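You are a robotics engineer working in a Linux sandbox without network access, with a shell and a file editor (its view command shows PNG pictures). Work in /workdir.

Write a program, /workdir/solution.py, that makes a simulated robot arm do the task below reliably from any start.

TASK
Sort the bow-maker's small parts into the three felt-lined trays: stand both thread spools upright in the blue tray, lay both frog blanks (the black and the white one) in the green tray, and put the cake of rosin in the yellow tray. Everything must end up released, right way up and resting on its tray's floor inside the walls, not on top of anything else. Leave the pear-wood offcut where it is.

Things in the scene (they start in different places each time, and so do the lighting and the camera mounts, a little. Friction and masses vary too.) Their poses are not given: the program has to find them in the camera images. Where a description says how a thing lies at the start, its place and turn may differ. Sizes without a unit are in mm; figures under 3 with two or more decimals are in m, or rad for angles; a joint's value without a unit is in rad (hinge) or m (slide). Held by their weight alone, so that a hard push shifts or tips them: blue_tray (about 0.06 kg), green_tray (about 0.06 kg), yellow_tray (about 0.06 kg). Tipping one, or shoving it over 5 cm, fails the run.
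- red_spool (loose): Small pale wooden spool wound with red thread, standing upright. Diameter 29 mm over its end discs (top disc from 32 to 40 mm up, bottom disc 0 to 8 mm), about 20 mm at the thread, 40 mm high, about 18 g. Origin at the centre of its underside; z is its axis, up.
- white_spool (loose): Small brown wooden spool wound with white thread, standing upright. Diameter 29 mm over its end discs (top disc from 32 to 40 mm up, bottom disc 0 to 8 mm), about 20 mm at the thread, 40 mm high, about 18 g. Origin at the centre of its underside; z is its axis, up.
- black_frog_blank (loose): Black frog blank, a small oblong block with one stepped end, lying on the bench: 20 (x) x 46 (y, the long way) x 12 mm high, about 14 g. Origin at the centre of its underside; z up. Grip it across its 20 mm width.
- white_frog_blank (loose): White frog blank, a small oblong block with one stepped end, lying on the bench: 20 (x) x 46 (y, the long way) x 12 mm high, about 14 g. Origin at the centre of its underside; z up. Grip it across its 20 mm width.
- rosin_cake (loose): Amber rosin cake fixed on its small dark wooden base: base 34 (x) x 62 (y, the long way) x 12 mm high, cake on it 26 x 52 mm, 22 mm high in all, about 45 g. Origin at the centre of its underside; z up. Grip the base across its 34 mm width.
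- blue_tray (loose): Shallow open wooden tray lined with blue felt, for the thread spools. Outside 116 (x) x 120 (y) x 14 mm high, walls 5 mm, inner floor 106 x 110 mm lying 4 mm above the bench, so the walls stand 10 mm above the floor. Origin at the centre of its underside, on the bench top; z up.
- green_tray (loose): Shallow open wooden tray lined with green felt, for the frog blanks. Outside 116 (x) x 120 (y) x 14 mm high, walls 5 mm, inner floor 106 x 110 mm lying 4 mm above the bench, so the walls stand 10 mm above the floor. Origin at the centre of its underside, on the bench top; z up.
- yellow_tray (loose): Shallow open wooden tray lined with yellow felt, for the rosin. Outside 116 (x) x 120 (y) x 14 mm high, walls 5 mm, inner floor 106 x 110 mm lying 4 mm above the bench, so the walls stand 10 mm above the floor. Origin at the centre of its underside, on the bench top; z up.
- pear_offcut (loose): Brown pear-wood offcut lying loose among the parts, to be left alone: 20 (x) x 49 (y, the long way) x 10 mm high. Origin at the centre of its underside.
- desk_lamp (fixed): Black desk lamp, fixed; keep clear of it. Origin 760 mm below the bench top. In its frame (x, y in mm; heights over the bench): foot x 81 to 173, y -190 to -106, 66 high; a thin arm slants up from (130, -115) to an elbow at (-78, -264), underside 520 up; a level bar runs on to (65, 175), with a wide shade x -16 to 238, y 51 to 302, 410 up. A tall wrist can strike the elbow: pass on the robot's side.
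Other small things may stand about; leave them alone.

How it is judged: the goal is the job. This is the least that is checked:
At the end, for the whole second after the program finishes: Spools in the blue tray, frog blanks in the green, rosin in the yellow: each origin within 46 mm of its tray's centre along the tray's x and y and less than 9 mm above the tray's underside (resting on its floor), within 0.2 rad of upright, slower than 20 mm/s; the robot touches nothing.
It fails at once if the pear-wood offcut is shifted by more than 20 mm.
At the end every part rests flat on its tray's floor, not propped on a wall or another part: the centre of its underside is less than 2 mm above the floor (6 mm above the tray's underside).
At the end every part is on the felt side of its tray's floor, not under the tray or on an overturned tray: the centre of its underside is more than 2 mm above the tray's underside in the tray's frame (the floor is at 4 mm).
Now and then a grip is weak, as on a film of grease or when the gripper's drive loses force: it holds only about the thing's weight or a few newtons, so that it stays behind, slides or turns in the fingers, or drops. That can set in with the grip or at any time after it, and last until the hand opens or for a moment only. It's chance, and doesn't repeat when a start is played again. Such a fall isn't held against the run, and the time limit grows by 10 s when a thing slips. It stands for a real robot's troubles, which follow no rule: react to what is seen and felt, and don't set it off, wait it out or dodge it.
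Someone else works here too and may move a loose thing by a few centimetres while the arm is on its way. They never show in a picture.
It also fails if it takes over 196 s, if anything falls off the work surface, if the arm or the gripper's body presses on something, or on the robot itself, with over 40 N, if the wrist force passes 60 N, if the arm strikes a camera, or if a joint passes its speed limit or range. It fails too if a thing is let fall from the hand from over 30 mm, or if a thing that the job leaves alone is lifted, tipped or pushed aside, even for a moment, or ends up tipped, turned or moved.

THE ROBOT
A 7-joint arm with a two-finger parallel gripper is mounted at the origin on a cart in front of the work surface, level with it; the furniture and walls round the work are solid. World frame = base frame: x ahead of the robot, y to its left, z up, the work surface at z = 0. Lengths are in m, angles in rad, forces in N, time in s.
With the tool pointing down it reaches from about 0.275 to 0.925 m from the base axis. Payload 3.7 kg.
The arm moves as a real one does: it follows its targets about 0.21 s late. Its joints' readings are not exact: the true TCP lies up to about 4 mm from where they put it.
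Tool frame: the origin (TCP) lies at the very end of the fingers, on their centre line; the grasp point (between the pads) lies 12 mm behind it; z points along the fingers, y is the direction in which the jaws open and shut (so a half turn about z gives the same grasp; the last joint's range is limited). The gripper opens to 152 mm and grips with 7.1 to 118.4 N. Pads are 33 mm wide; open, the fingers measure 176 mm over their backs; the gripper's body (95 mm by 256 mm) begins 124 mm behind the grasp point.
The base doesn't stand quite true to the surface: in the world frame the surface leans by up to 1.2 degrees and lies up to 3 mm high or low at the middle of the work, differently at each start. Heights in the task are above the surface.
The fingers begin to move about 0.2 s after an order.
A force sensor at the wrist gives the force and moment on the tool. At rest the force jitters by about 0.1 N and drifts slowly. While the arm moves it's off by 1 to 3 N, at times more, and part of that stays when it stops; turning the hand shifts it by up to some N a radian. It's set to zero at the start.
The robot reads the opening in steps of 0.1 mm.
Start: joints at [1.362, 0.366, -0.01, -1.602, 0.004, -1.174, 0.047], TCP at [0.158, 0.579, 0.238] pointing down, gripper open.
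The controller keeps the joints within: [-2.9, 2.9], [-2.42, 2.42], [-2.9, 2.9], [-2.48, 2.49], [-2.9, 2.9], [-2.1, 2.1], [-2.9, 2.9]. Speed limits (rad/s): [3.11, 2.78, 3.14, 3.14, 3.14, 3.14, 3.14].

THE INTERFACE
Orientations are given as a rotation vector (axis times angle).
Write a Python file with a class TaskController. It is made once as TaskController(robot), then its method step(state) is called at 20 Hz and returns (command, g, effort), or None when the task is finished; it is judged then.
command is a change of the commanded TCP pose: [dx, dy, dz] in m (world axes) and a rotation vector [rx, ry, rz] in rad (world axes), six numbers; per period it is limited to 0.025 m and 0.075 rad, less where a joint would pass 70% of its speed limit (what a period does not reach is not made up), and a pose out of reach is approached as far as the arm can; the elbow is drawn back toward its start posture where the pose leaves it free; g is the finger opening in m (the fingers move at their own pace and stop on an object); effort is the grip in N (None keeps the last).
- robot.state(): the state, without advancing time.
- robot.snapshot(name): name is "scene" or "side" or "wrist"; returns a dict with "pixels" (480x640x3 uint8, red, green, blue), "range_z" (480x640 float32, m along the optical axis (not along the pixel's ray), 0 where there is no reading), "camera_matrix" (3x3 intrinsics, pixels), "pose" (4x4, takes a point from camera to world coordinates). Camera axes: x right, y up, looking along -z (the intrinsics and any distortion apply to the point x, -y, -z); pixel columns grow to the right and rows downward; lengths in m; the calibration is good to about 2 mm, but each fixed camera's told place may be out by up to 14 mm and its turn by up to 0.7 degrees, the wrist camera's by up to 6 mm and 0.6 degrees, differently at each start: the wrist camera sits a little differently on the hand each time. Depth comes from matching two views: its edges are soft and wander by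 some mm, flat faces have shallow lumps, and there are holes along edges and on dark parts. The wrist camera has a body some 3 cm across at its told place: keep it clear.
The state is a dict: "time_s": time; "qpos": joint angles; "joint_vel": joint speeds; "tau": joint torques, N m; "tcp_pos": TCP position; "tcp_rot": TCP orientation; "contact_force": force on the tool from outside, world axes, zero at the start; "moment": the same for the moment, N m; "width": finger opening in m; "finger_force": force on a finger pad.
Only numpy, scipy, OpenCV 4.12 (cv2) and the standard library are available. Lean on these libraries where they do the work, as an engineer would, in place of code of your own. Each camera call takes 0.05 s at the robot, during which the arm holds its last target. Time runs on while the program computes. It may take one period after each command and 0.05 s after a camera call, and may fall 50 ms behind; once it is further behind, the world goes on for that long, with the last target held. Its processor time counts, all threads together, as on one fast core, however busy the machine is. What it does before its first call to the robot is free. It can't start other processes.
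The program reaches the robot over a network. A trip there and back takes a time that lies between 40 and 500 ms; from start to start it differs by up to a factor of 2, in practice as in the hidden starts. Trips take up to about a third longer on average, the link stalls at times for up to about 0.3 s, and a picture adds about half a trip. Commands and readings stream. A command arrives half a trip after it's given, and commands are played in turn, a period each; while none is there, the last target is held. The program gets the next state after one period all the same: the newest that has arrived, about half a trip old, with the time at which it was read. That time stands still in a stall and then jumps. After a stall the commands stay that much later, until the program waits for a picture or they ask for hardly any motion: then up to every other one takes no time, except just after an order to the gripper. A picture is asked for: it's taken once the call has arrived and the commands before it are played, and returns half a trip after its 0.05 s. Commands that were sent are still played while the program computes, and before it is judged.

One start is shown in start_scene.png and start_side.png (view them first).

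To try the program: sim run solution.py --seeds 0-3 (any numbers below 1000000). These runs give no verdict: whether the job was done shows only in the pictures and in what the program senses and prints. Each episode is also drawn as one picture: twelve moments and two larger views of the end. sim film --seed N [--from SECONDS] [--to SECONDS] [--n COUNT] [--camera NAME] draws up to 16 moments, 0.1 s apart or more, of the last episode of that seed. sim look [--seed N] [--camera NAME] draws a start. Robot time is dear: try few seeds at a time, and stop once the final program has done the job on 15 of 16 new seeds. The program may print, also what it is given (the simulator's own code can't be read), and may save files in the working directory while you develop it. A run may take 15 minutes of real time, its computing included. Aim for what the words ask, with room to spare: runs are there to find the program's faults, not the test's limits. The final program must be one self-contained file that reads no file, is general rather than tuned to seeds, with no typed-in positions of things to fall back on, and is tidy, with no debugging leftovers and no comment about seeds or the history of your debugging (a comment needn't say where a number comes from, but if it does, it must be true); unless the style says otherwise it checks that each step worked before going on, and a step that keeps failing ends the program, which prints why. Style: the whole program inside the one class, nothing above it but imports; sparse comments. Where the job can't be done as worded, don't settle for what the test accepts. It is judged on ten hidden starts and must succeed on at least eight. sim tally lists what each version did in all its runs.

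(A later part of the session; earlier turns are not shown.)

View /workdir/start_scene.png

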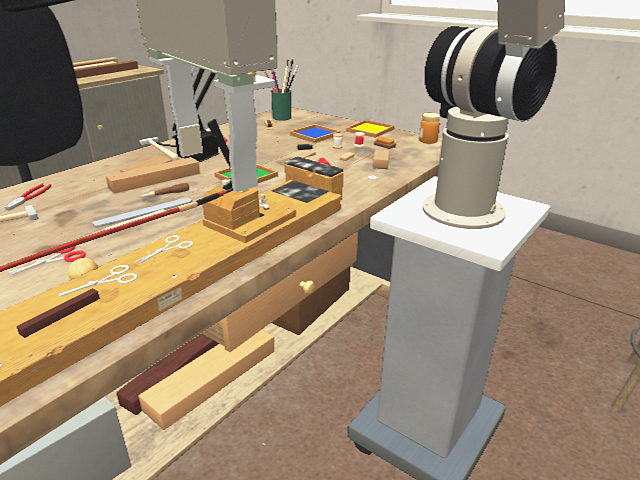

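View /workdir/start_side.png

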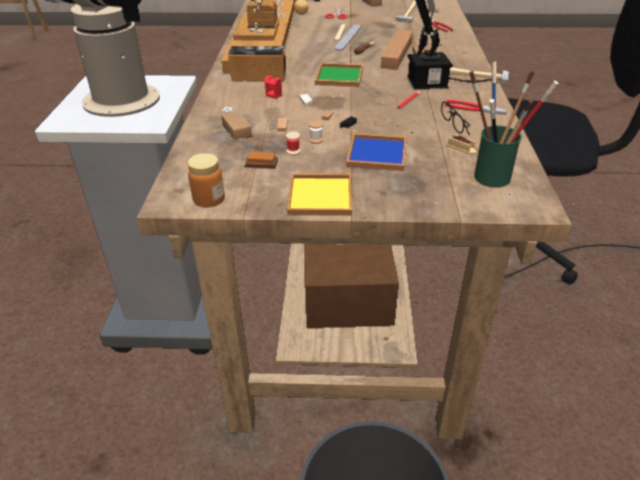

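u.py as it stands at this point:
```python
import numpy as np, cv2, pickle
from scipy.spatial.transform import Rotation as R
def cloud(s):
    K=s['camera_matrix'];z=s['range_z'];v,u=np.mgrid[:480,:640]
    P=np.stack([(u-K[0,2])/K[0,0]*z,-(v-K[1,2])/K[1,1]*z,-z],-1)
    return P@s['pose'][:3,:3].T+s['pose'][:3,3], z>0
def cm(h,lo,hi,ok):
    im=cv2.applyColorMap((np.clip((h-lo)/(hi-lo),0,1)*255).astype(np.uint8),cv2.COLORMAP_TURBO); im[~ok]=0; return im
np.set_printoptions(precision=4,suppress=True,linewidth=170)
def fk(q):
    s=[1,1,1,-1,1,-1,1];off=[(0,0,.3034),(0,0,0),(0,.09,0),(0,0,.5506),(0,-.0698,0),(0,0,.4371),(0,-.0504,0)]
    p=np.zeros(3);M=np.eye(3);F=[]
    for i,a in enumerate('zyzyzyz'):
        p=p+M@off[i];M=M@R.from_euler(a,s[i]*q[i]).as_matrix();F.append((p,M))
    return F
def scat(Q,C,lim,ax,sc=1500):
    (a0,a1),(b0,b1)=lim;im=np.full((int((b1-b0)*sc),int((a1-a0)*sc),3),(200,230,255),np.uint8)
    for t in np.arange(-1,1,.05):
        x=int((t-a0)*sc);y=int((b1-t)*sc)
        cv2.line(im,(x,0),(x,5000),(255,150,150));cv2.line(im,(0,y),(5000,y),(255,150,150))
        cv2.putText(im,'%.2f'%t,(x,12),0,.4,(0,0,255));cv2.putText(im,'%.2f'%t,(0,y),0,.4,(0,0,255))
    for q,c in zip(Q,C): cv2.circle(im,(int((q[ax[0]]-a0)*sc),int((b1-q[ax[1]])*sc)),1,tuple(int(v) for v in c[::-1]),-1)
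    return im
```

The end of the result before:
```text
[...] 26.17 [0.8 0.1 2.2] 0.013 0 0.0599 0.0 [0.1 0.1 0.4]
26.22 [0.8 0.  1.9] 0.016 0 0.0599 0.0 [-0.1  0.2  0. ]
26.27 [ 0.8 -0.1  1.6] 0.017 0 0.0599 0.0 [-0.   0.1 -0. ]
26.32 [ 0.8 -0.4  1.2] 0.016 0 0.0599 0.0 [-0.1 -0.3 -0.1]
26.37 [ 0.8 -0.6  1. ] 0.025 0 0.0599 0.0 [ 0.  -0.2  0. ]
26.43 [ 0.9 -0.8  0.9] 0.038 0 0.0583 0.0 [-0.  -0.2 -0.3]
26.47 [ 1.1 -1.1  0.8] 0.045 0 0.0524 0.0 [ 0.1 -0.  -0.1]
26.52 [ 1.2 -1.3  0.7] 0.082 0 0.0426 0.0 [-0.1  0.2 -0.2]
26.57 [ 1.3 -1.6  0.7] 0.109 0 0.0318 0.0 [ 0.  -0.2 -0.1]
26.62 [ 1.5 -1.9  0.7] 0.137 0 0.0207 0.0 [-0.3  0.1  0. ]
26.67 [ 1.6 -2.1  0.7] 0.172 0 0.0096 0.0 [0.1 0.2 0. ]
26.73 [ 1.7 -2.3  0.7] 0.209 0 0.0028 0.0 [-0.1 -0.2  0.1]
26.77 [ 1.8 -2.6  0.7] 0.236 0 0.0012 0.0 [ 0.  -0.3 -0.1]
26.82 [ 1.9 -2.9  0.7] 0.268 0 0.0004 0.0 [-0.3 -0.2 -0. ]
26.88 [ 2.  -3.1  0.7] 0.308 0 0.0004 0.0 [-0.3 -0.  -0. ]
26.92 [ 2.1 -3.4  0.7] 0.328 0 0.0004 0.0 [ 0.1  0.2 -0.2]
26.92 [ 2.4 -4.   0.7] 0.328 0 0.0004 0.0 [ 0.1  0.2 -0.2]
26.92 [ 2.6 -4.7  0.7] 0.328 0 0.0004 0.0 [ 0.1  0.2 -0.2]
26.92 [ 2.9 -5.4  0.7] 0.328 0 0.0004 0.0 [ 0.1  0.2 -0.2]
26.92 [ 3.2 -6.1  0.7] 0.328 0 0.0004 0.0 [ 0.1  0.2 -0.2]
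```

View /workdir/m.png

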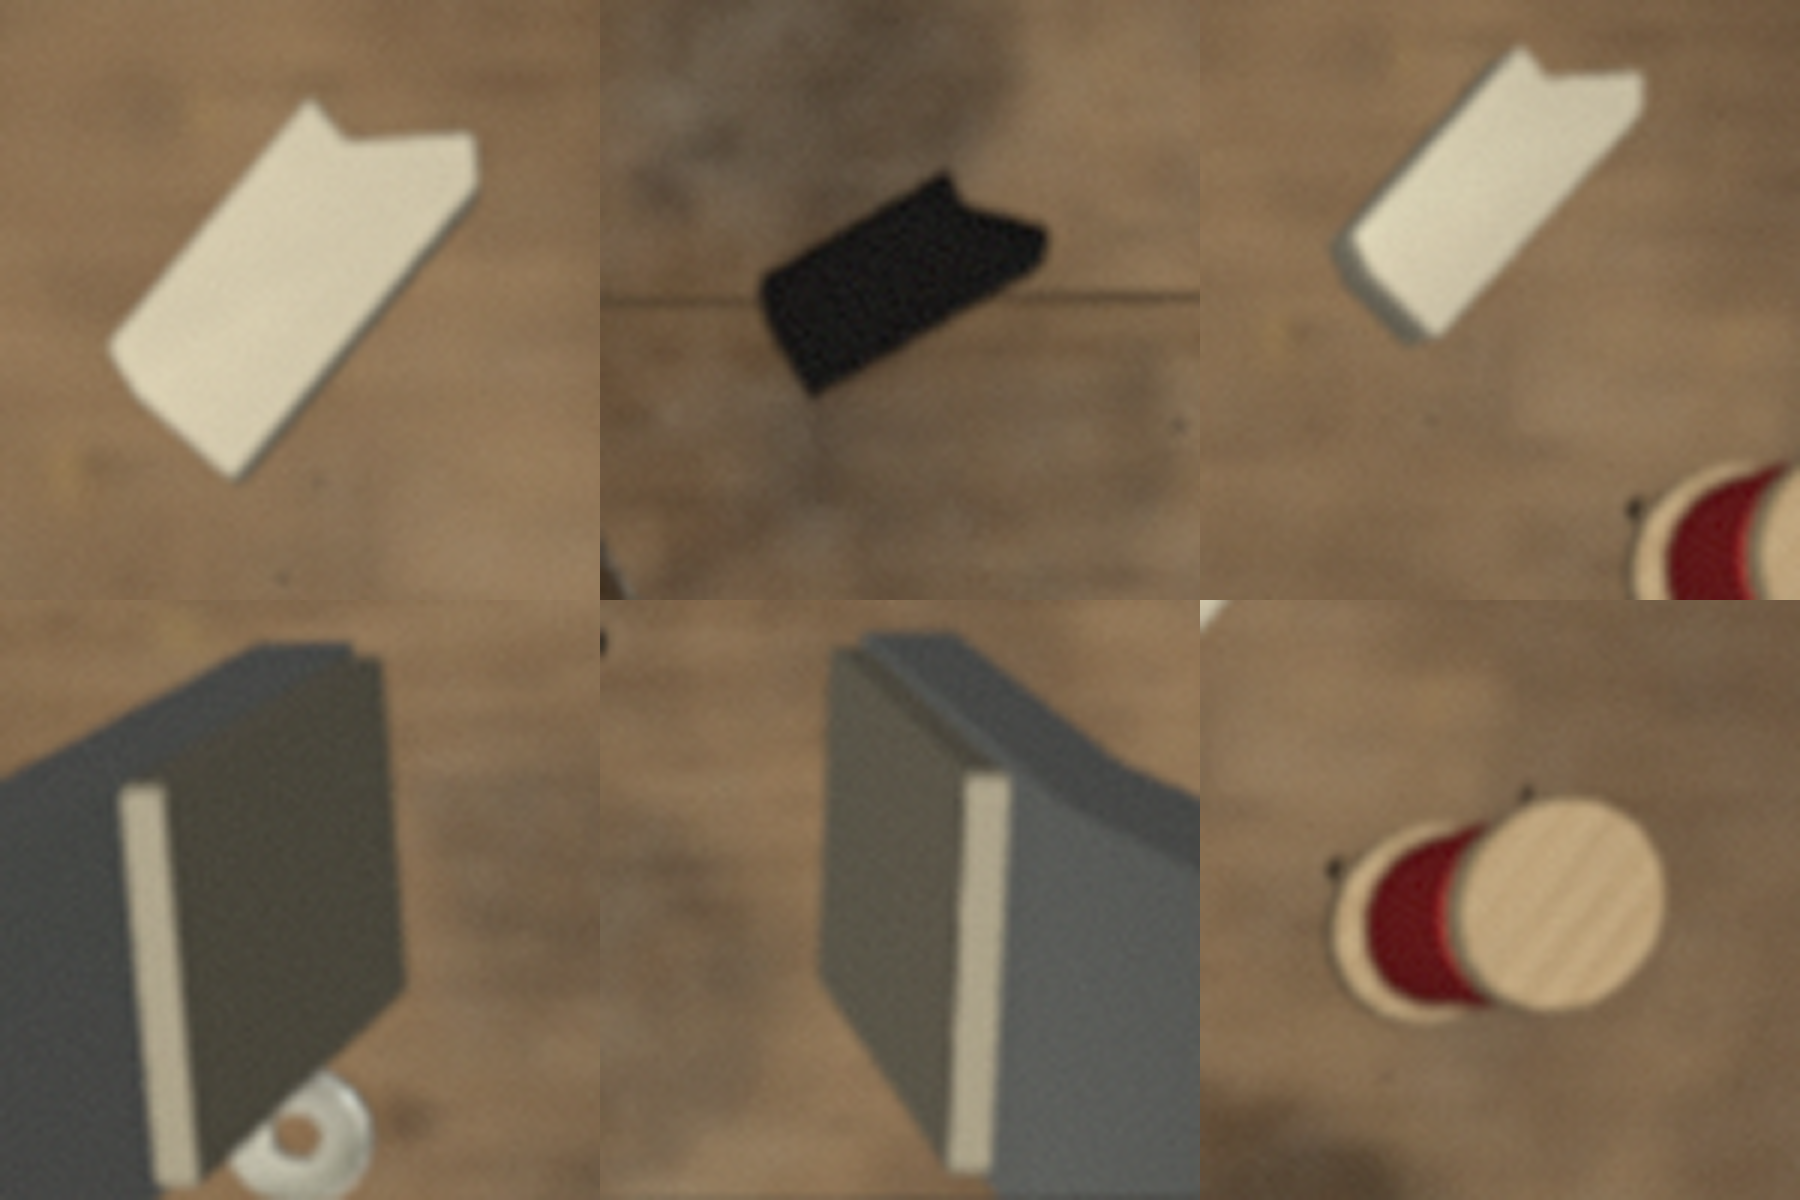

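```bash
cd /workdir; cat > solution.py <<'E'
from collections import Counter
from itertools import product
from types import SimpleNamespace

import cv2
import numpy as np
from scipy import ndimage
from scipy.optimize import least_squares, linear_sum_assignment
from scipy.spatial.distance import cdist
from scipy.spatial.transform import Rotation
from scipy.stats import siegelslopes


class TaskController:
    """Sorts the parts into their trays, looking before and after every grip and release.

    A pose is (x, y, z, yaw, tilt): the hand points down, is turned by yaw, and its fingers
    are tilted forward about the jaw axis. Methods that move the arm are generators of commands.
    """

    class Setback(Exception):
        """A step did not work; it may be tried again."""

    class Failure(Exception):
        """The job cannot go on."""

    PARTS = {"first spool": "spool", "second spool": "spool", "rosin": "rosin",
             "black frog": "black frog", "white frog": "white frog"}
    TRAY = {"spool": "blue", "rosin": "yellow", "black frog": "green", "white frog": "green"}
    # Length, width and height when the right way up.
    SIZE = {"spool": (0.029, 0.029, 0.040), "rosin": (0.062, 0.034, 0.022),
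            "black frog": (0.046, 0.020, 0.012), "white frog": (0.046, 0.020, 0.012)}
    FLOOR, RIM, INNER = 0.004, 0.014, 0.054

    LINKS = np.array([(0, 0, 0.3034), (0, 0, 0), (0, 0.09, 0), (0, 0, 0.5506),
                      (0, -0.0698, 0), (0, 0, 0.4371), (0, -0.0504, 0)])
    AXES = np.array([(0, 0, 1), (0, 1, 0), (0, 0, 1), (0, -1, 0), (0, 0, 1), (0, -1, 0), (0, 0, 1)])
    LIMITS = np.array([2.9, 2.42, 2.9, 2.48, 2.9, 2.1, 2.9])
    HAND_LENGTH = 0.4102
    ELBOW_PULL = 0.033 * np.array([0, 1, 1, 1, 1, 1, 0])
    # Spheres (x, y, z, radius) round the forearm and the wrist motor, in the wrist's frame.
    ARM = np.array([(0, 0, -z, 0.043) for z in np.arange(0, 0.36, 0.035)]
                   + [(0, -0.04, 0, 0.043), (0, 0.05, 0, 0.046), (0, 0.055, -0.03, 0.042)])
    # Boxes (centre, half size) round the gripper's body, the camera and the flange.
    BODY = np.array([[(0, 0, -0.203), (0.048, 0.128, 0.067)],
                     [(0.067, 0.02, -0.25), (0.025, 0.025, 0.03)],
                     [(0, 0, -0.33), (0.027, 0.027, 0.06)]])
    FINGER_HALF, FINGER_THICK, PAD_THICK, PAD_CORNER = 0.0165, 0.012, 0.003, (0.015, 0, -0.044)

    PERIOD, TIME_LIMIT, TRIES = 0.05, 196, 5
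    GRIP, WIDE, BUMP = 18.0, 0.10, 12.0
    FAST, CARRY, SLOW, TURN = 0.32, 0.2, 0.07, 1.2
    SWING_HEIGHT, SURVEY_HEIGHT, SURVEY_RADIUS = 0.36, 0.26, 0.42
    TIP_GAP, HEADROOM, ARM_ROOM = 0.003, 0.016, 0.025

    def __init__(self, robot):
        self.robot = robot
        self.parts = dict.fromkeys(self.PARTS)
        self.trays = {}
        self.spots = np.zeros((0, 3))
        self.lamp = np.zeros((0, 4))
        self.plane = np.zeros(3)
        self.held = None
        self.script = self.run()

    def step(self, state):
        self.state = state
        try:
            return next(self.script), self.opening, self.GRIP
        except StopIteration:
            print("Done: every part was seen resting in its tray.")
        except (self.Failure, self.Setback) as reason:
            print(f"Stopped: {reason}.")
        return None

    # ---- The job ----

    def run(self):
        yield from self.prepare()
        setbacks = Counter()
        while True:
            if not self.unsorted():
                yield from self.survey(list(self.PARTS))
                if not self.unsorted():
                    return
            if self.state["time_s"] > self.TIME_LIMIT + 10:
                raise self.Failure("out of time with " + ", ".join(self.unsorted()) + " left")
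            name = min(self.unsorted(), key=lambda n: (self.parts[n] is not None, setbacks[n]))
            try:
                if self.parts[name] is None:
                    yield from self.survey([name])
                    if self.parts[name] is None:
                        raise self.Setback("it is nowhere to be seen")
                else:
                    yield from self.pick(name)
                    yield from self.place(name)
            except self.Setback as reason:
                print(f"{self.state['time_s']:.1f} s, {name}: {reason}")
                setbacks[name] += 1
                yield from self.recover()
                if setbacks[name] >= self.TRIES:
                    raise self.Failure(f"{name} failed {self.TRIES} times, lastly as {reason}")

    def unsorted(self):
        return [name for name, part in self.parts.items() if not self.is_sorted(part)]

    def is_sorted(self, part):
        if part is None or part.lie != "upright":
            return False
        tray = self.trays[self.TRAY[part.kind]]
        return (np.abs(self.local(part.xy, tray)).max() < 0.042
                and abs(part.top - self.FLOOR - part.size[2]) < 0.003)

    def prepare(self):
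        """Calibrates the camera, swings to the work and finds the lamp, trays and parts."""
        self.home = self.state["qpos"].copy()
        self.rotation = Rotation.from_rotvec(self.state["tcp_rot"])
        ahead = self.rotation.apply((1, 0, 0))
        self.pose = np.array([*self.state["tcp_pos"], np.arctan2(ahead[1], ahead[0]), 0])
        self.opening = self.state["width"]
        self.calibrate(self.robot.snapshot("wrist"))
        side = self.robot.snapshot("side")
        overview = self.make_view(side, side["pose"], np.zeros(side["range_z"].shape, bool))
        self.guess_trays(overview)
        self.map_spots(overview, lowest=0.03)
        foot = self.find_foot(overview)

        self.opening = 0.0
        yield from self.move(self.at_height(self.pose, self.SWING_HEIGHT), self.FAST)
        vantage = self.vantage(foot[:2] * 0.88)
        yield from self.move(self.at_height(vantage, self.SWING_HEIGHT - 0.04), self.FAST)
        view = yield from self.look()
        self.model_lamp(self.find_foot(view, foot), overview)
        yield from self.survey(list(self.PARTS), fresh=False)

    def survey(self, names, fresh=True):
        """Looks over the work from above until the named parts have been seen."""
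        targets = [tray[:2] for tray in self.trays.values()]
        if fresh:
            self.parts.update(dict.fromkeys(names))
        middle = np.mean(targets, axis=0)
        targets += [middle, middle * 0.8]
        while targets and any(self.parts[name] is None for name in names):
            views = np.array([self.vantage(target) for target in targets])
            index = np.linalg.norm(views[:, :2] - self.pose[:2], axis=1).argmin()
            targets.pop(index)
            self.opening = 0.0
            yield from self.travel(views[index], self.FAST)
            yield from self.look()

    def vantage(self, target):
        """A pose on the robot's side of the lamp from which the camera sees the target."""
        reach, bearing = np.hypot(*target), np.arctan2(target[1], target[0])
        radius = min(self.SURVEY_RADIUS, reach - 0.02)
        tilt = np.clip(np.arctan2(reach - radius - 0.05, self.SURVEY_HEIGHT), 0, 0.45)
        radius += 0.1 * tilt
        return np.array([radius * np.cos(bearing), radius * np.sin(bearing),
                         self.SURVEY_HEIGHT, bearing, tilt])

    def pick(self, name):
        grasp = self.plan_grasp(self.parts[name])
        for _ in range(4):
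            self.opening = self.WIDE
            yield from self.travel(self.hover(grasp.pose), self.FAST)
            view = yield from self.look()
            if name not in view.seen:
                yield from self.search_nearby(name)
            part = self.parts[name]
            if self.is_sorted(part):
                raise self.Setback("it turns out to be in place already")
            grasp = self.plan_grasp(part)
            change = grasp.pose - self.pose
            if np.hypot(*change[:2]) < 0.015 and abs(change[3]) < 0.5:
                break
        else:
            raise self.Setback("it does not stay in one place")

        self.opening = grasp.opening
        yield from self.travel(self.hover(grasp.pose), self.CARRY)
        yield from self.settle()
        yield from self.wait_for_fingers()
        yield from self.move(grasp.pose, self.SLOW)
        yield from self.settle()
        self.opening = 0.0
        yield from self.wait_for_fingers()
        if abs(self.state["width"] - grasp.width) > 0.004:
            self.opening = grasp.opening
            raise self.Setback(f"the fingers shut to {self.state['width'] * 1000:.0f} mm")
        self.held = grasp
        self.parts[name] = None
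        self.spots = self.spots[~self.covers(part, self.spots, 0.005)]
        yield from self.move(self.hover(self.pose), 2 * self.SLOW)

    def place(self, name):
        held = self.held
        colour = self.TRAY[held.kind]
        spot = self.plan_release(held)
        for _ in range(4):
            yield from self.travel(self.hover(spot.pose), self.CARRY)
            view = yield from self.look()
            self.check_load(view)
            if colour not in view.seen:
                yield from self.find_tray_again(colour)
            spot = self.plan_release(held)
            change = spot.pose - self.pose
            if np.hypot(*change[:2]) < 0.02 and abs(change[3]) < 0.5:
                break
        if spot.room < 0 or spot.arm_room < 0:
            raise self.Setback(f"there is no room in the {colour} tray")

        yield from self.travel(self.hover(spot.pose), self.CARRY)
        yield from self.settle()
        yield from self.move(self.at_height(spot.pose, spot.pose[2] + 0.005), self.SLOW)
        yield from self.move(spot.pose, 0.02)
        yield from self.settle()
        yield from self.let_go()
        view = yield from self.look()
        if name not in view.seen:
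            yield from self.search_nearby(name)
        if not self.is_sorted(self.parts[name]):
            raise self.Setback("it does not rest properly in its tray")

    def let_go(self):
        """Opens the fingers a little, draws them up clear of the part, and opens them wide."""
        held, self.held = self.held, None
        if held:
            self.opening = held.width + 0.009
        yield from self.wait_for_fingers()
        clear = self.pose[2] + 0.012 + (held.size[2] if held else 0.04)
        above = self.hover(self.pose, self.WIDE)
        yield from self.move(self.at_height(above, max(clear, above[2])), 2 * self.SLOW, guard=False)
        self.opening = self.WIDE
        yield from self.wait_for_fingers()

    def recover(self):
        """Frees the hand, setting down whatever it still holds, and looks at what lies below."""
        if self.held and self.state["width"] > self.held.width - 0.004:
            yield from self.set_down()
        if self.held or self.pose[2] < self.hover(self.pose)[2] - 0.005:
            yield from self.let_go()
        yield from self.look()

    def set_down(self):
        """Lowers the load where it is until it meets something."""
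        lowest = self.ground(self.pose) + self.hang(self.pose)
        try:
            yield from self.move(self.at_height(self.pose, lowest), 0.02, limit=4.0)
        except self.Setback:
            pass

    def search_nearby(self, name):
        self.parts[name] = None
        for _ in self.wider_views():
            yield from self.travel(_, self.FAST)
            yield from self.look()
            if self.parts[name]:
                return
        raise self.Setback("it is not where it was")

    def find_tray_again(self, colour):
        for pose in self.wider_views():
            yield from self.travel(pose, self.CARRY)
            view = yield from self.look()
            if colour in view.seen:
                return
        raise self.Setback(f"the {colour} tray cannot be made out")

    def wider_views(self):
        """Poses round the present one that show what the hand now hides."""
        heading = np.array([np.cos(self.pose[3]), np.sin(self.pose[3])])
        poses = []
        for back in (0.06, -0.04):
            pose = self.hover(self.pose - (*(back * heading), 0, 0, 0))
            if self.arm_room(self.postures(pose[None]))[0] > 0.01:
                poses.append(pose)
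        return poses

    # ---- Choosing grips and places ----

    def plan_grasp(self, part):
        """The most upright grip that has room at the part, at its tray and beside the lamp."""
        best = None
        for tilt in (0.0, 0.14, 0.27):
            grasp = self.best_grasp(part, tilt)
            grasp.arm_room = min(grasp.arm_room, self.plan_release(grasp).arm_room)
            grasp.merit = min(grasp.arm_room, self.ARM_ROOM) + 10 * min(grasp.room, 0.002)
            if best is None or grasp.merit > best.merit + 0.002:
                best = grasp
            if grasp.arm_room >= self.ARM_ROOM and grasp.room >= 0.002:
                break
        if best.room < 0.001:
            raise self.Setback("there is no room for the fingers")
        if best.arm_room < 0.003:
            raise self.Setback("there is no room for the arm")
        return best

    def best_grasp(self, part, tilt):
        length, width, height = part.size
        base = max(part.top - height, 0)
        points = self.obstacles(part.xy, 0.11)
        points = points[~self.covers(part, points, 0.004)]
        if part.kind == "spool":
            yaws, shifts, lifts = self.headings(part.xy, 0, np.pi / 12), [0], [0.001, 0.015, 0.023]
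        else:
            yaws, shifts, lifts = self.headings(part.xy, part.yaw, np.pi), [0, -0.007, 0.007], [0]

        options = []
        for yaw, lean in product(yaws, {tilt, -tilt}):
            nearby = np.c_[self.local(points[:, :2], (*part.xy, yaw)), points[:, 2]]
            choices = []
            for shift, lift, gap in product(shifts, lifts, (0.009, 0.006, 0.004)):
                tip = base + self.TIP_GAP + lift
                room = self.finger_room(nearby - (shift, 0, 0), tip, width / 2 + gap, lean)
                merit = min(room, 0.006) + 0.1 * min(room, 0.015) + 0.5 * gap - 0.15 * (abs(shift) + lift)
                choices.append((merit - 0.05 * (room < 0.001), room, shift, tip, gap))
            merit, room, shift, tip, gap = max(choices)
            z = self.ground(part.xy) + tip + self.FINGER_HALF * abs(np.sin(lean))
            pose = np.array([*(part.xy + shift * np.array([np.cos(yaw), np.sin(yaw)])), z, yaw, lean])
            centre = np.array([*part.xy, self.ground(part.xy) + base + height / 2])
            options.append(SimpleNamespace(
                kind=part.kind, size=part.size, pose=pose, room=room, merit=merit, tilt=lean,
                width=width, opening=width + 2 * gap,
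                offset=self.orientation(pose).inv().apply(centre - pose[:3])))
        return self.choose(options, rise=height + self.HEADROOM)

    def plan_release(self, held):
        """The place in the tray with most room; the first of a pair leaves room for the other."""
        colour = self.TRAY[held.kind]
        tray = self.trays[colour]
        length, width, height = held.size
        inside = [p for p in self.parts.values() if self.is_sorted(p) and self.TRAY[p.kind] == colour]
        spread = held.kind != "rosin" and not inside
        points = self.obstacles(tray[:2], 0.10, above=self.FLOOR + 0.004)
        points = self.thin(points, 0.004)
        grid = np.array(list(product(np.linspace(-0.03, 0.03, 13), repeat=2)))
        ahead, _, up = self.orientation((0, 0, 0, 0, held.tilt)).apply(held.offset)
        z = self.FLOOR + 0.001 + height / 2 - up
        dip = self.FINGER_HALF * abs(np.sin(held.tilt))
        z = max(z, self.FLOOR + 0.002 + dip)
        bearing = np.arctan2(tray[1], tray[0])

        options = []
        for yaw in self.headings(tray[:2], tray[2], np.pi / 2):
            flat = self.local(points[:, :2], (*tray[:2], yaw)) - grid[:, None]
            nearby = np.dstack([flat + (ahead, 0), np.broadcast_to(points[:, 2], flat.shape[:2])])
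            rooms = np.minimum(self.finger_room(nearby, z - dip, held.width / 2 + 0.0045, held.tilt),
                               self.box_distance(flat, (length / 2, width / 2)).min(axis=1))
            merits = np.minimum(rooms, 0.008 if spread else 0.02) - 0.002 * abs(yaw - bearing)
            merits += (0.1 if spread else -0.01) * np.abs(grid).sum(axis=1)
            for index in np.argsort(-merits)[:8]:
                xy = tray[:2] + self.turned(grid[index] - (ahead, 0), yaw)
                pose = np.array([*xy, self.ground(xy) + z, yaw, held.tilt])
                options.append(SimpleNamespace(pose=pose, room=rooms[index], merit=merits[index]))
        return self.choose(options, rise=height + self.HEADROOM)

    def choose(self, options, rise):
        """Weighs the options' merits against the arm's room and the way to go."""
        poses = np.array([option.pose for option in options])
        rooms = self.arm_room(self.postures(np.vstack([poses, poses + (0, 0, rise, 0, 0)])))
        for option, room in zip(options, rooms.reshape(2, -1).min(axis=0)):
            option.arm_room = room
            way = np.hypot(*(option.pose - self.pose)[:2])
            option.merit += (0.5 * min(room, self.ARM_ROOM) + 0.03 * min(room, 0.07) - 0.03 * (room < 0.003)
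                             - (0.004 if way < 0.04 else 0.0007) * abs(option.pose[3] - self.pose[3])
                             - 0.03 * min(way, 0.04))
        return max(options, key=lambda option: option.merit)

    @staticmethod
    def headings(xy, yaw, step):
        """The yaws, a step apart, that the last joint can take at a place."""
        yaws = yaw + step * np.arange(-round(8 / step), round(8 / step))
        return yaws[np.abs(yaws - np.arctan2(xy[1], xy[0])) < max(step, 1.9)]

    def finger_room(self, points, tip, half_opening, tilt):
        """The least gap between the fingers and points (ahead, across, height) that reach them."""
        over = points[..., 2] - tip
        lean = np.maximum(over, 0) * np.tan(tilt) / 2
        flat = np.stack([np.abs(points[..., 0] + lean) - np.abs(lean), points[..., 1]], axis=-1)
        flat[..., 0] = np.maximum(flat[..., 0], 0)
        gaps = self.box_distance(flat, (self.FINGER_HALF, half_opening + self.FINGER_THICK))
        return np.where(over > -0.002, gaps, 1).min(axis=-1, initial=1)

    def obstacles(self, xy, radius, above=0.0):
        """Points (x, y, height) on everything near a place, whole tray walls included."""
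        side = np.linspace(-1, 1, 37)
        ring = np.vstack([np.c_[side, np.full_like(side, s)] for s in (-1, 1)])
        ring = np.vstack([ring, ring[:, ::-1]])
        ring = np.vstack([ring * self.INNER, ring * (self.INNER + 0.005)])
        walls = [np.c_[tray[:2] + self.turned(ring, tray[2]), np.full(len(ring), self.RIM)]
                 for tray in self.trays.values()]
        points = np.vstack([self.spots, *walls])
        return points[(np.hypot(*(points[:, :2] - xy).T) < radius) & (points[:, 2] > above)]

    def covers(self, part, points, margin):
        flat = self.local(points[:, :2], (*part.xy, part.yaw))
        if part.kind == "spool" and part.lie == "upright":
            return np.hypot(*flat.T) < part.size[0] / 2 + margin
        return self.box_distance(flat, np.array(part.size[:2]) / 2) < margin

    # ---- The arm's model ----

    def frames(self, joints):
        """Origins and orientations of the seven links, for many postures at once."""
        turns = Rotation.from_rotvec((joints[:, :, None] * self.AXES).reshape(-1, 3)).as_matrix()
        origin, frame, origins, frames = np.zeros((len(joints), 3)), np.eye(3), [], []
        for link, turn in zip(self.LINKS, turns.reshape(-1, 7, 3, 3).swapaxes(0, 1)):
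            origin, frame = origin + frame @ link, frame @ turn
            origins.append(origin)
            frames.append(frame)
        tool = frame * (-1, -1, 1)
        tcp = origin + self.HAND_LENGTH * tool[:, :, 2]
        return np.stack(origins, axis=1), np.stack(frames, axis=1), tcp, tool

    def track(self, joints, poses, periods):
        """One step toward the poses, with the elbow drawn back as by the arm's controller."""
        origins, frames, tcp, tool = self.frames(joints)
        axes = np.einsum("nkij,kj->nki", frames, self.AXES)
        jacobian = np.concatenate([np.cross(axes, tcp[:, None] - origins), axes], axis=2)
        twist = (self.orientation(poses) * Rotation.from_matrix(tool).inv()).as_rotvec()
        pull = periods * self.ELBOW_PULL * (self.home - joints)
        error = np.c_[poses[:, :3] - tcp, twist] - np.einsum("nki,nk->ni", jacobian, pull)
        normal = jacobian.swapaxes(1, 2) @ jacobian + 1e-5 * np.eye(6)
        change = pull + (jacobian @ np.linalg.solve(normal, error[..., None]))[..., 0]
        return joints + change / np.maximum(1, np.abs(change).max(axis=1, keepdims=True) / 0.6)

    def postures(self, poses):
        """The postures in which the arm comes to rest at the poses."""
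        joints = np.tile(self.home, (len(poses), 1))
        joints[:, 0] = np.arctan2(poses[:, 1], poses[:, 0])
        joints[:, 6] = joints[:, 0] - poses[:, 3]
        for periods in (0, 0, 0, 25, 25, 25, 25, 0):
            joints = self.track(joints, poses, periods)
        return joints

    def arm_room(self, joints):
        """Each posture's distance from the lamp and other tall things; negative near a limit."""
        origins, frames, tcp, tool = self.frames(joints)
        centres = origins[:, 5, None] + self.ARM[:, :3] @ frames[:, 4].swapaxes(1, 2)
        gaps = cdist(centres.reshape(-1, 3), self.lamp[:, :3]) - self.lamp[:, 3]
        room = (gaps.min(axis=1, initial=1).reshape(len(joints), -1) - self.ARM[:, 3]).min(axis=1)
        spheres = np.vstack([self.lamp, self.bulk])
        spheres = spheres[cdist(spheres[:, :2], tcp[:, :2]).min(axis=1) < 0.33]
        seen_from_hand = (spheres[:, :3] - tcp[:, None]) @ tool
        for centre, half in self.BODY:
            gaps = self.box_distance(seen_from_hand - centre, half) - spheres[:, 3]
            room = np.minimum(room, gaps.min(axis=1, initial=1))
        return np.minimum(room, (self.LIMITS - np.abs(joints)).min(axis=1) - 0.03)

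    # ---- Moving ----

    def hang(self, pose):
        """How far the fingers or the load reach below the TCP."""
        dip = self.FINGER_HALF * abs(np.sin(pose[4]))
        if not self.held:
            return dip
        length, _, height = self.held.size
        askew = pose[4] - self.held.tilt
        extent = (length * abs(np.sin(askew)) + height * abs(np.cos(askew))) / 2
        return max(dip, extent - self.orientation(pose).apply(self.held.offset)[2])

    def safe_heights(self, poses, opening=None):
        """The TCP heights at which the fingers and the load pass over everything."""
        half = self.held.width / 2 if self.held else (opening or max(self.opening, self.state["width"])) / 2
        radius = max(np.hypot(half + self.FINGER_THICK, self.FINGER_HALF), 0.036) + 0.01
        points = self.thin(self.obstacles(poses[:, :2].mean(axis=0), np.ptp(poses[:, :2], axis=0).max() + 0.2), 0.006)
        beyond = np.maximum(cdist(poses[:, :2], points[:, :2]) - radius, 0)
        slope = 1 / np.tan(np.maximum(np.abs(poses[:, 4:]), 0.15))
        tallest = (points[:, 2] - slope * beyond).max(axis=1, initial=self.RIM)
        return self.ground(poses) + tallest + self.HEADROOM + [self.hang(pose) for pose in poses]

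    def hover(self, pose, opening=None):
        return self.at_height(pose, self.safe_heights(pose[None], opening)[0])

    def travel(self, goal, speed):
        """Goes over the clutter and under or round the lamp."""
        share = np.linspace(0, 1, 25)[:, None]
        straight = self.pose + share * (goal - self.pose)
        way = (goal - self.pose)[:2]
        inward = -straight[12, :2] / np.hypot(*straight[12, :2])
        routes = []
        for detour in (0, 0.04, -0.04, 0.08, 0.12, 0.17) if np.hypot(*way) > 0.02 else (0,):
            route = straight.copy()
            route[:, :2] += detour * np.sin(np.pi * share) * inward
            run = np.r_[0, np.cumsum(np.hypot(*np.diff(route[:, :2], axis=0).T))]
            floor = (self.safe_heights(route) - 0.6 * np.abs(run - run[:, None])).max(axis=1)
            for penalty, level in ((0, straight[:, 2]), (0.3, min(self.pose[2], goal[2]))):
                route[:, 2] = np.maximum(floor, level)
                routes.append((run[-1] + 3 * route[:, 2].max() + penalty, route.copy()))

        best, best_room = None, -np.inf
        for _, route in sorted(routes, key=lambda entry: entry[0]):
            legs = [np.array([self.pose, route[0]]), route, np.array([route[-1], goal])]
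            legs = [self.timed(leg, speed) for leg in legs if np.ptp(leg, axis=0).max() > 0.001]
            room = self.route_room(legs)
            if room > best_room + 0.003:
                best, best_room = legs, room
            if room > 0.6 * self.ARM_ROOM:
                break
        if best_room < -0.005:
            raise self.Setback("no way leads past the lamp")
        for leg in best:
            yield from self.follow(leg)

    def route_room(self, legs):
        joints, visited = self.state["qpos"][None], []
        for pose in (pose for leg in legs for pose in leg[::-3][::-1]):
            joints = self.track(joints, pose[None], 3)
            visited.append(joints[0])
        if not visited:
            return 1
        rooms = self.arm_room(np.array(visited))
        # Leaving a tight spot is always allowed.
        return rooms.min() if rooms.min() < rooms[0] - 0.002 else max(rooms.min(), rooms[-1])

    def timed(self, path, speed):
        """One pose per period along a path, starting and ending gently."""
        change = np.diff(path, axis=0)
        spans = np.linalg.norm(change / (speed, speed, speed, self.TURN, self.TURN / 2), axis=1)
        clock = np.r_[0, np.cumsum(spans + 1e-9)]
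        ramp = 0.3 if clock[-1] > 0.1 else 0.15
        count = int(np.ceil(max(clock[-1], ramp) / self.PERIOD))
        pace = np.convolve(np.ones(count), np.hanning(round(ramp / self.PERIOD) + 2)[1:-1])
        times = np.cumsum(pace) / pace.sum() * clock[-1]
        return np.stack([np.interp(times, clock, column) for column in path.T], axis=1)

    def move(self, goal, speed, guard=True, limit=BUMP):
        yield from self.follow(self.timed(np.array([self.pose, goal]), speed), limit if guard else np.inf)

    def follow(self, poses, limit=BUMP):
        calm = self.state["contact_force"]
        for pose in poses:
            rotation = self.orientation(pose)
            command = np.r_[pose[:3] - self.pose[:3], (rotation * self.rotation.inv()).as_rotvec()]
            self.pose, self.rotation = pose, rotation
            yield command
            self.feel(calm, limit)

    def feel(self, calm, limit):
        if np.linalg.norm(self.state["contact_force"] - calm) > limit:
            raise self.Setback("the hand met something")
        if self.held and self.state["width"] < self.held.width - 0.005:
            raise self.Setback("it slipped from the fingers")

    def settle(self, tolerance=0.0012):
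        """Waits until the arm is at its pose, and makes up what it stays short of."""
        calm, still, stamp = self.state["contact_force"], 0, None
        for _ in range(80):
            error = self.pose[:3] - self.state["tcp_pos"]
            twist = (self.rotation * Rotation.from_rotvec(self.state["tcp_rot"]).inv()).as_rotvec()
            pace = np.abs(self.state["joint_vel"][[1, 3, 6]]).max()
            if np.linalg.norm(error) < tolerance and np.linalg.norm(twist) < 0.015 and pace < 0.08:
                return
            if self.state["time_s"] != stamp:
                still, stamp = (still + 1) * (pace < 0.02), self.state["time_s"]
            if still > 14 and np.linalg.norm(error) < 0.0025:
                return
            if still > 14:
                still = 0
                yield np.r_[np.clip(error, -0.005, 0.005), np.clip(twist, -0.03, 0.03)]
            else:
                yield np.zeros(6)
            self.feel(calm, self.BUMP)
        raise self.Setback("the arm does not reach its pose")

    def wait_for_fingers(self):
        """Waits until the fingers are at their opening, or have stopped on something."""
        widths = {}
        for count in range(50):
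            widths[self.state["time_s"]] = self.state["width"]
            recent = list(widths.values())[-4:]
            stopped = len(widths) > 3 and np.ptp(recent) < 0.0004
            pressing = self.state["finger_force"] > 0.5 * self.GRIP and self.opening < recent[-1]
            if abs(recent[-1] - self.opening) < 0.0012 or (stopped and (pressing or len(widths) > 22)):
                return
            yield np.zeros(6)

    # ---- Seeing ----

    def calibrate(self, shot):
        """Finds the camera's true place on the hand from the pale upper ends of the two pads."""
        hand = np.eye(4)
        hand[:3, :3], hand[:3, 3] = self.rotation.as_matrix(), self.pose[:3]
        self.told_mount = np.linalg.inv(hand) @ shot["pose"]
        self.lens = shot["camera_matrix"]
        apart = self.state["width"] + self.PAD_THICK
        corners = np.array(self.PAD_CORNER) + np.outer((-0.5, 0.5), (0, apart, 0))
        grey = shot["pixels"].mean(axis=2).astype(np.float32)
        ridges = cv2.morphologyEx(grey, cv2.MORPH_TOPHAT, np.ones((1, 17)))
        ridges[cv2.medianBlur(shot["range_z"], 5) > 0.235] = 0
        found = []
        for u, v in self.project(corners, self.told_mount).astype(int):
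            patch = ridges[v - 35:v + 45, u - 35:u + 35]
            labels, _ = ndimage.label(patch > 0.55 * np.percentile(patch, 98))
            rows, columns = np.nonzero(labels == np.bincount(labels.ravel())[1:].argmax() + 1)
            top = rows.min() - 0.5
            found.append((np.polyval(np.polyfit(rows, columns, 1), top) + u - 35, top + v - 35))
        rays = self.rays(*np.transpose(found), self.lens)
        middle = rays.mean(axis=0) * apart / np.linalg.norm(rays[0] - rays[1])
        self.mount = self.told_mount.copy()
        self.mount[:3, 3] = self.PAD_CORNER - self.mount[:3, :3] @ middle
        if np.linalg.norm(self.mount - self.told_mount) > 0.014:
            raise self.Failure("the wrist camera cannot be calibrated on the finger pads")

    def look(self):
        yield from self.settle(0.003)
        view = self.digest(self.robot.snapshot("wrist"), self.robot.state()["width"])
        yield np.zeros(6)
        return view

    def digest(self, shot, width):
        """Brings the trays, the parts and the map of obstacles up to date with a wrist picture."""
        hand = shot["pose"] @ np.linalg.inv(self.told_mount)
        view = self.make_view(shot, hand @ self.mount, self.hand_mask(shot, width))
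        view.hand = hand
        for colour in self.trays:
            self.locate_tray(view, colour)
        self.map_spots(view, lowest=0.005)
        found = self.find_frogs(view) + self.find_tall_parts(view)
        for kind in self.SIZE:
            names = [name for name in self.PARTS if self.PARTS[name] == kind]
            if self.held and self.held.kind == kind:
                names.remove(min(names, key=lambda name: self.parts[name] is not None))
            matches = [part for part in found if part.kind == kind]
            costs = [[np.hypot(*(part.xy - self.parts[name].xy)) if self.parts[name] else 0.05
                      for part in matches] for name in names]
            for row, column in zip(*linear_sum_assignment(np.reshape(costs, (len(names), len(matches))))):
                self.parts[names[row]] = matches[column]
                view.seen.add(names[row])
        return view

    def hand_mask(self, shot, width):
        """The pixels that show the hand or its load."""
        boxes = [((0, side * (width + self.FINGER_THICK) / 2, -0.07), (0.0165, 0.006, 0.07)) for side in (-1, 1)]
        mask = ((shot["range_z"] > 0) & (shot["range_z"] < 0.2)).astype(np.uint8)
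        mask = cv2.morphologyEx(mask, cv2.MORPH_OPEN, np.ones((3, 3)))
        if self.held:
            boxes.append((self.held.offset, (self.held.size[0] / 2 + 0.005, width / 2, self.held.size[2] / 2 + 0.005)))
        for centre, half in boxes:
            corners = np.array(centre) + np.array(list(product((-1, 1), repeat=3))) * half
            cv2.fillConvexPoly(mask, cv2.convexHull(self.project(corners, self.mount).astype(np.int32)), 1)
        return cv2.dilate(mask, np.ones((15, 15))) > 0

    def make_view(self, shot, camera, hidden):
        """Points, heights over the bench, and colours relative to the bench's."""
        depth = cv2.medianBlur(shot["range_z"], 3)
        rows, columns = np.indices(depth.shape, dtype=np.float32)
        rays = self.rays(columns, rows, shot["camera_matrix"]) @ camera[:3, :3].T
        points = rays * depth[..., None] + camera[:3, 3]
        jump = cv2.morphologyEx(depth, cv2.MORPH_GRADIENT, np.ones((3, 3)))
        sharp = (depth > 0) & (jump < 10 * depth / shot["camera_matrix"][0, 0])
        valid = sharp & ~hidden
        pixels = cv2.blur(shot["pixels"], (3, 3)).astype(np.float32) + 1

        sample, tint = points[::5, ::5][valid[::5, ::5]], pixels[::5, ::5][valid[::5, ::5]]
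        wood = ((tint[:, 0] > 1.1 * tint[:, 1]) & (tint[:, 0] < 2.6 * tint[:, 2])
                & (np.abs(sample[:, 2]) < 0.035) & (np.hypot(*sample[:, :2].T) < 1))
        sample, tint = sample[wood], tint[wood]
        if len(sample) < 200:
            raise self.Setback("the bench cannot be made out")
        design = np.c_[sample[:, :2], np.ones(len(sample))]
        plane = self.plane + (0, 0, np.median(sample[:, 2] - design @ self.plane))
        for band in (0.012, 0.006, 0.004, 0.002, 0.002):
            near = np.abs(sample[:, 2] - design @ plane) < band
            plane = np.linalg.lstsq(design[near], sample[near, 2], rcond=None)[0]
        self.plane = plane
        blind = cv2.copyMakeBorder(hidden[1:-1, 1:-1].astype(np.uint8), 1, 1, 1, 1, cv2.BORDER_CONSTANT, value=1)
        return SimpleNamespace(
            camera=camera, lens=shot["camera_matrix"], rays=rays, points=points, sharp=sharp, valid=valid,
            hidden=hidden, margin=cv2.dilate(blind, np.ones((7, 7))) > 0, pixels=pixels, seen=set(),
            height=points[..., 2] - self.ground(points), tone=pixels / np.median(tint[near], axis=0))

    def map_spots(self, view, lowest):
        """Replaces the remembered obstacle points that this view covers."""
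        world = self.spots + np.outer(self.ground(self.spots), (0, 0, 1))
        u, v = self.project(world, view.camera, view.lens).round().astype(int).T
        rows, columns = view.hidden.shape
        shown = ~view.margin[np.clip(v, 0, rows - 1), np.clip(u, 0, columns - 1)]
        raised = view.valid & (view.height > lowest) & (view.height < 0.3)
        raised = cv2.morphologyEx(raised.astype(np.uint8), cv2.MORPH_OPEN, np.ones((2, 2))) > 0
        fresh = np.c_[view.points[raised][:, :2], view.height[raised]]
        reach = np.hypot(*fresh[:, :2].T)
        fresh = fresh[(reach > 0.2) & (reach < 1) & (np.abs(fresh[:, 1]) < fresh[:, 0] + 0.25)]
        for tray in self.trays.values():
            on_floor = np.abs(self.local(fresh[:, :2], tray)).max(axis=1) < self.INNER
            fresh = fresh[~on_floor | (fresh[:, 2] > self.FLOOR + lowest)]
        self.spots = self.thin(np.vstack([self.spots[~shown], fresh]), 0.002)
        tall = self.thin(self.spots[self.spots[:, 2] > 0.045], 0.02)
        self.bulk = np.c_[tall[:, :2], tall[:, 2] + self.ground(tall), np.full(len(tall), 0.012)]

    @staticmethod
    def felt(view, colour):
        red, green, blue = np.moveaxis(view.tone, 2, 0)
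        if colour == "blue":
            return (blue > 2.2 * red) & (blue > 1.4 * green)
        if colour == "green":
            return (green > 1.7 * red) & (green > 1.15 * blue)
        return (green > 1.4 * blue) & (green > 1.15) & (green > 0.85 * red)

    def guess_trays(self, view):
        reach = np.hypot(view.points[..., 0], view.points[..., 1])
        for colour in set(self.TRAY.values()):
            felt = self.felt(view, colour) & view.valid & (np.abs(view.height) < 0.02) & (reach < 0.95)
            outlines = [self.rectangle(view.points[blob][:, :2]) for blob in self.blobs(felt, 100)]
            if not outlines:
                raise self.Failure(f"the {colour} tray is not in sight")
            xy, _, yaw = min(outlines, key=lambda outline: np.abs(outline[1] - 0.1).sum())
            self.trays[colour] = np.array([*xy, yaw])

    def locate_tray(self, view, colour):
        """Fits a square to the rim round the felt, if enough of it shows."""
        felt = self.felt(view, colour) & view.valid & (np.abs(view.height - self.FLOOR) < 0.004)
        felt &= np.abs(view.points[..., :2] - self.trays[colour][:2]).max(axis=2) < 0.15
        felt = cv2.morphologyEx(felt.astype(np.uint8), cv2.MORPH_OPEN, np.ones((5, 5)))
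        if felt.sum() < 1500:
            return
        floor = view.points[felt > 0][::7, :2]
        outline = cv2.convexHull(floor.astype(np.float32))[:, 0]
        wooden = (view.tone[..., 0] > view.tone[..., 2]) & (view.tone[..., 0] > 0.6)
        rim = (cv2.dilate(felt, np.ones((31, 31))) > 0) & view.valid & wooden
        rim = view.points[rim & (np.abs(view.height - 0.013) < 0.003)][::5, :2]
        if len(rim) < 40:
            return

        def misfit(tray):
            return np.r_[np.abs(self.local(rim, tray)).max(axis=1) - self.INNER - 0.0025,
                         3 * np.maximum(np.abs(self.local(outline, tray)).max(axis=1) - self.INNER - 0.001, 0)]

        old = self.trays[colour]
        xy, _, yaw = self.rectangle(floor)
        fits = [least_squares(misfit, start, loss="soft_l1", f_scale=0.002, x_scale=(1, 1, 15), max_nfev=15)
                for start in (old, (*xy, yaw))]
        fit = min(fits, key=lambda fit: fit.cost)
        tray = fit.x
        tray[2] = old[2] + (tray[2] - old[2] + np.pi / 4) % (np.pi / 2) - np.pi / 4
        flat = np.abs(self.local(rim, tray))
        on_walls = (np.abs(flat - self.INNER - 0.0025) < 0.004) & (flat[:, ::-1] < 0.045)
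        if np.median(np.abs(fit.fun[:len(rim)])) > 0.0025 or on_walls.mean(axis=0).min() < 0.1:
            return
        self.trays[colour] = tray
        view.seen.add(colour)
        carried = np.abs(self.local(self.spots[:, :2], old)).max(axis=1) < self.INNER + 0.008
        self.spots[carried, :2] = tray[:2] + self.turned(self.local(self.spots[carried, :2], old), tray[2])
        for part in filter(None, self.parts.values()):
            if np.abs(self.local(part.xy, old)).max() < self.INNER:
                part.xy = tray[:2] + self.turned(self.local(part.xy, old), tray[2])

    def find_frogs(self, view):
        """The frog blanks, outlined by colour because dark things have holes in their depth."""
        red, green, blue = np.moveaxis(view.tone, 2, 0)
        masks = {"black frog": (view.tone.mean(axis=2) < 0.5) & (blue > 0.9 * green) & (blue < 2.2 * red),
                 "white frog": (blue > 1.45) & (blue > 1.2 * red) & (red > 1.05)}
        found = []
        for kind, mask in masks.items():
            for blob in self.blobs(mask & ~view.hidden, 250):
                heights = view.height[blob][view.valid[blob]]
                if view.margin[blob].any() or len(heights) < 30:
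                    continue
                top = np.percentile(heights, 80)
                level = top - (0.006 if kind == "black frog" else 0.002) + self.ground(view.points[blob][view.valid[blob]]).mean()
                rays = view.rays[blob]
                flat = view.camera[:2, 3] + rays[:, :2] * (level - view.camera[2, 3]) / rays[:, 2:]
                xy, (length, width), yaw = self.rectangle(flat)
                if 0.038 < length < 0.056 and 0.011 < width < 0.03 and 0.008 < top < 0.04:
                    found.append(SimpleNamespace(kind=kind, xy=xy, yaw=yaw, top=top, lie="upright",
                                                 size=self.SIZE[kind], dims=(length, width)))
        return found

    def find_tall_parts(self, view):
        """The spools and the rosin, known by the size and colour of their upper faces."""
        found = []
        for blob in self.blobs(view.valid & (view.height > 0.0185), 200):
            heights = view.height[blob]
            top = np.percentile(heights, 85)
            if view.margin[blob].any() or top > 0.06:
                continue
            face = heights > top - 0.006
            flat = view.points[blob][face, :2]
            xy, (length, width), yaw = self.rectangle(flat)
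            red, green, blue = np.median(view.tone[blob][face], axis=0)
            wooden = 0.7 < red / green < 1.3 and 0.7 < green / blue < 1.35
            if wooden and 0.036 < top < 0.049 and 0.021 < width and length < 0.035:
                kind, xy = "spool", np.array(cv2.minEnclosingCircle(flat.astype(np.float32) * 1000)[0]) / 1000
            elif red > 1.5 * blue and top < 0.036 and 0.044 < length < 0.06 and 0.02 < width < 0.031:
                kind = "rosin"
            else:
                continue
            found.append(SimpleNamespace(kind=kind, xy=xy, yaw=yaw, top=top, lie="upright", size=self.SIZE[kind], dims=(length, width)))
        return found

    def check_load(self, view):
        """Measures how the part sits in the fingers, in case it has slid or turned."""
        held = self.held
        length, _, height = held.size
        level = view.hand[:3, :3] @ self.orientation((0, 0, 0, 0, held.tilt)).as_matrix().T
        points = (view.points[view.sharp & view.hidden] - view.hand[:3, 3]) @ level
        centre = self.orientation((0, 0, 0, 0, held.tilt)).apply(held.offset)
        points -= centre + (0, 0, height / 2)
        face = points[(np.abs(points[:, 0]) < 0.35 * length) & (np.abs(points[:, 1]) < 0.25 * held.width)
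                      & (np.abs(points[:, 2]) < 0.02)]
        if len(face) < 60:
            return
        face = face[::len(face) // 60]
        slope, rise = siegelslopes(face[:, 2], face[:, 0])
        self.load = (len(face), slope, rise)

    def find_foot(self, view, rough=None):
        """The lamp's black foot: its centre and its turn, up to a quarter turn."""
        dark = view.valid & (view.tone.mean(axis=2) < 0.45) & (view.height > 0.015) & (view.height < 0.075)
        points = view.points[dark][:, :2]
        points = points[np.hypot(*points.T) < 1]
        if rough is not None:
            points = points[np.hypot(*(points - rough[:2]).T) < 0.1]
        if len(points) < 200:
            raise self.Failure("the lamp is not in sight")
        sample = points[::len(points) // 200]
        middle = sample[(cdist(sample, sample) < 0.06).sum(axis=1).argmax()]
        middle = points[np.hypot(*(points - middle).T) < 0.09].mean(axis=0)
        xy, size, yaw = self.rectangle(points[np.hypot(*(points - middle).T) < 0.085])
        self.foot = (xy, size, yaw)
        return np.array([*xy, yaw])

    def model_lamp(self, foot, overview):
        """Spheres round the lamp, turned the way that its arm is seen to lean."""
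        pivot, elbow, head = (0.13, -0.115, 0.066), (-0.078, -0.264, 0.545), (0.065, 0.175, 0.575)
        centres = np.vstack([np.linspace(pivot, elbow, 20), np.linspace(elbow, head, 16), [(0.111, 0.176, 0.5)]])
        radii = np.r_[np.full(36, 0.038), 0.15]
        fits = []
        for yaw in foot[2] + np.arange(4) * np.pi / 2:
            lamp = np.c_[foot[:2] + self.turned(centres[:, :2] - (0.127, -0.148), yaw), centres[:, 2]]
            dark = overview.points[(overview.tone.mean(axis=2) < 0.45) & (overview.height > 0.12)]
            dark = dark[np.hypot(*(dark[:, :2] - foot[:2]).T) < 0.12]
            fits.append((np.median(cdist(dark, lamp).min(axis=1)), lamp))
        self.fits = [f[0] for f in fits]
        self.lamp = np.c_[min(fits, key=lambda fit: fit[0])[1], radii]

    # ---- Geometry ----

    def ground(self, places):
        return places[..., :2] @ self.plane[:2] + self.plane[2]

    @staticmethod
    def at_height(pose, z):
        return np.array([*pose[:2], z, *pose[3:]])

    @staticmethod
    def orientation(poses):
        yaw, tilt = np.moveaxis(np.asarray(poses, float)[..., 3:], -1, 0)
        return Rotation.from_euler("ZYX", np.stack([yaw, -tilt, np.full_like(yaw, np.pi)], axis=-1))

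    @staticmethod
    def turned(xy, yaw):
        return xy @ np.array([[np.cos(yaw), np.sin(yaw)], [-np.sin(yaw), np.cos(yaw)]])

    def local(self, xy, frame):
        return self.turned(xy - np.asarray(frame[:2]), -frame[2])

    @staticmethod
    def box_distance(points, half):
        """Signed distances from a box centred on the origin."""
        excess = np.abs(points) - half
        return np.linalg.norm(np.maximum(excess, 0), axis=-1) + np.minimum(excess.max(axis=-1), 0)

    @staticmethod
    def thin(points, cell):
        """The highest point of each square cell."""
        points = points[np.argsort(-points[:, 2])]
        keys = np.floor(points[:, :2] / cell) @ (1e5, 1)
        return points[np.unique(keys, return_index=True)[1]]

    @staticmethod
    def rectangle(xy):
        """Centre, (length, width) and long direction of the least rectangle round points."""
        centre, size, angle = cv2.minAreaRect((xy * 1000).astype(np.float32))
        yaw = np.radians(angle) + (np.pi / 2 if size[1] > size[0] else 0)
        return np.array(centre) / 1000, np.sort(size)[::-1] / 1000, yaw

    @staticmethod
    def blobs(mask, least):
        """Pixel indices of each sizeable patch of a mask."""
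        labels, _ = ndimage.label(cv2.morphologyEx(mask.astype(np.uint8), cv2.MORPH_OPEN, np.ones((3, 3))))
        patches = ndimage.value_indices(labels, ignore_value=0).values()
        return [patch for patch in patches if len(patch[0]) >= least]

    @staticmethod
    def rays(columns, rows, lens):
        return np.stack([(columns - lens[0, 2]) / lens[0, 0], (lens[1, 2] - rows) / lens[1, 1],
                         -np.ones_like(rows)], axis=-1)

    def project(self, points, camera, lens=None):
        seen = (points - camera[:3, 3]) @ camera[:3, :3] * (1, -1, -1)
        pixels = seen @ (self.lens if lens is None else lens).T
        return pixels[:, :2] / np.maximum(pixels[:, 2:], 0.001)
E
cat > t1.py <<'E'
from u import *
import glob,time
from solution import TaskController as T
def mk(S):
    c=T(None);st=S['0_side']['st'];c.state=st;c.home=st['qpos'];c.rotation=R.from_rotvec(st['tcp_rot']);c.pose=np.r_[st['tcp_pos'],1.3,0];c.opening=.15
    c.calibrate(S['0_wrist']);side=S['0_side'];ov=c.make_view(side,side['pose'],np.zeros((480,640),bool));c.guess_trays(ov);c.map_spots(ov,.03);foot=c.find_foot(ov)
    return c,ov,foot
if __name__=='__main__':
  for f in sorted(glob.glob('d/p2_*')):
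    log,S=pickle.load(open(f,'rb'));c,ov,foot=mk(S)
    print('==',((c.mount-c.told_mount)[:3,3]*1e3).round(1),c.foot,{k:v.round(3).tolist() for k,v in c.trays.items()})
    for k in 'abc':
        t=time.process_time();v=c.digest(S[k+'_wrist'],.152);t=time.process_time()-t
        if k=='a': c.model_lamp(c.find_foot(v,foot),ov);print(c.foot,np.round(c.fits,3),c.lamp[19])
        print(k,round(t,2),len(c.spots),[(n,c.trays[n].round(3).tolist()) for n in v.seen if n in c.trays])
        for n in v.seen:
            if n in c.parts: p=c.parts[n];print('    ',n,p.xy.round(4),round(p.yaw,2),round(p.top*1e3,1),np.round(np.array(p.dims)*1e3,1))
    c.pose=np.array([.39,-.1,.2,0,0])
    for n,p in c.parts.items():
        if p is None: print('MISSING',n);continue
        t=time.process_time()
        try: g=c.plan_grasp(p);r=c.plan_release(g);print('  G',n,g.pose.round(3),round(g.room,4),round(g.arm_room,3),g.opening,'R',r.pose.round(3),round(r.room,4),round(r.arm_room,3),round(time.process_time()-t,2))
        except T.Setback as e: print('  G',n,e)
E
OMP_NUM_THREADS=1 OPENBLAS_NUM_THREADS=1 python3 t1.py
```

```text
== [-0.6 -0.2  2.4] (array([ 0.8409, -0.3497]), array([0.0643, 0.038 ]), np.float64(2.8548054910727028)) {'blue': [0.679, -0.174, 1.596], 'green': [0.435, -0.387, 1.472], 'yellow': [0.494, 0.146, 0.146]}
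Traceback (most recent call last):
  File "/workdir/t1.py", line 14, in <module>
    if k=='a': c.model_lamp(c.find_foot(v,foot),ov);print(c.foot,np.round(c.fits,3),c.lamp[19])
                            ~~~~~~~~~~~^^^^^^^^
  File "/workdir/solution.py", line 814, in find_foot
    raise self.Failure("the lamp is not in sight")
solution.TaskController.Failure: the lamp is not in sight
```

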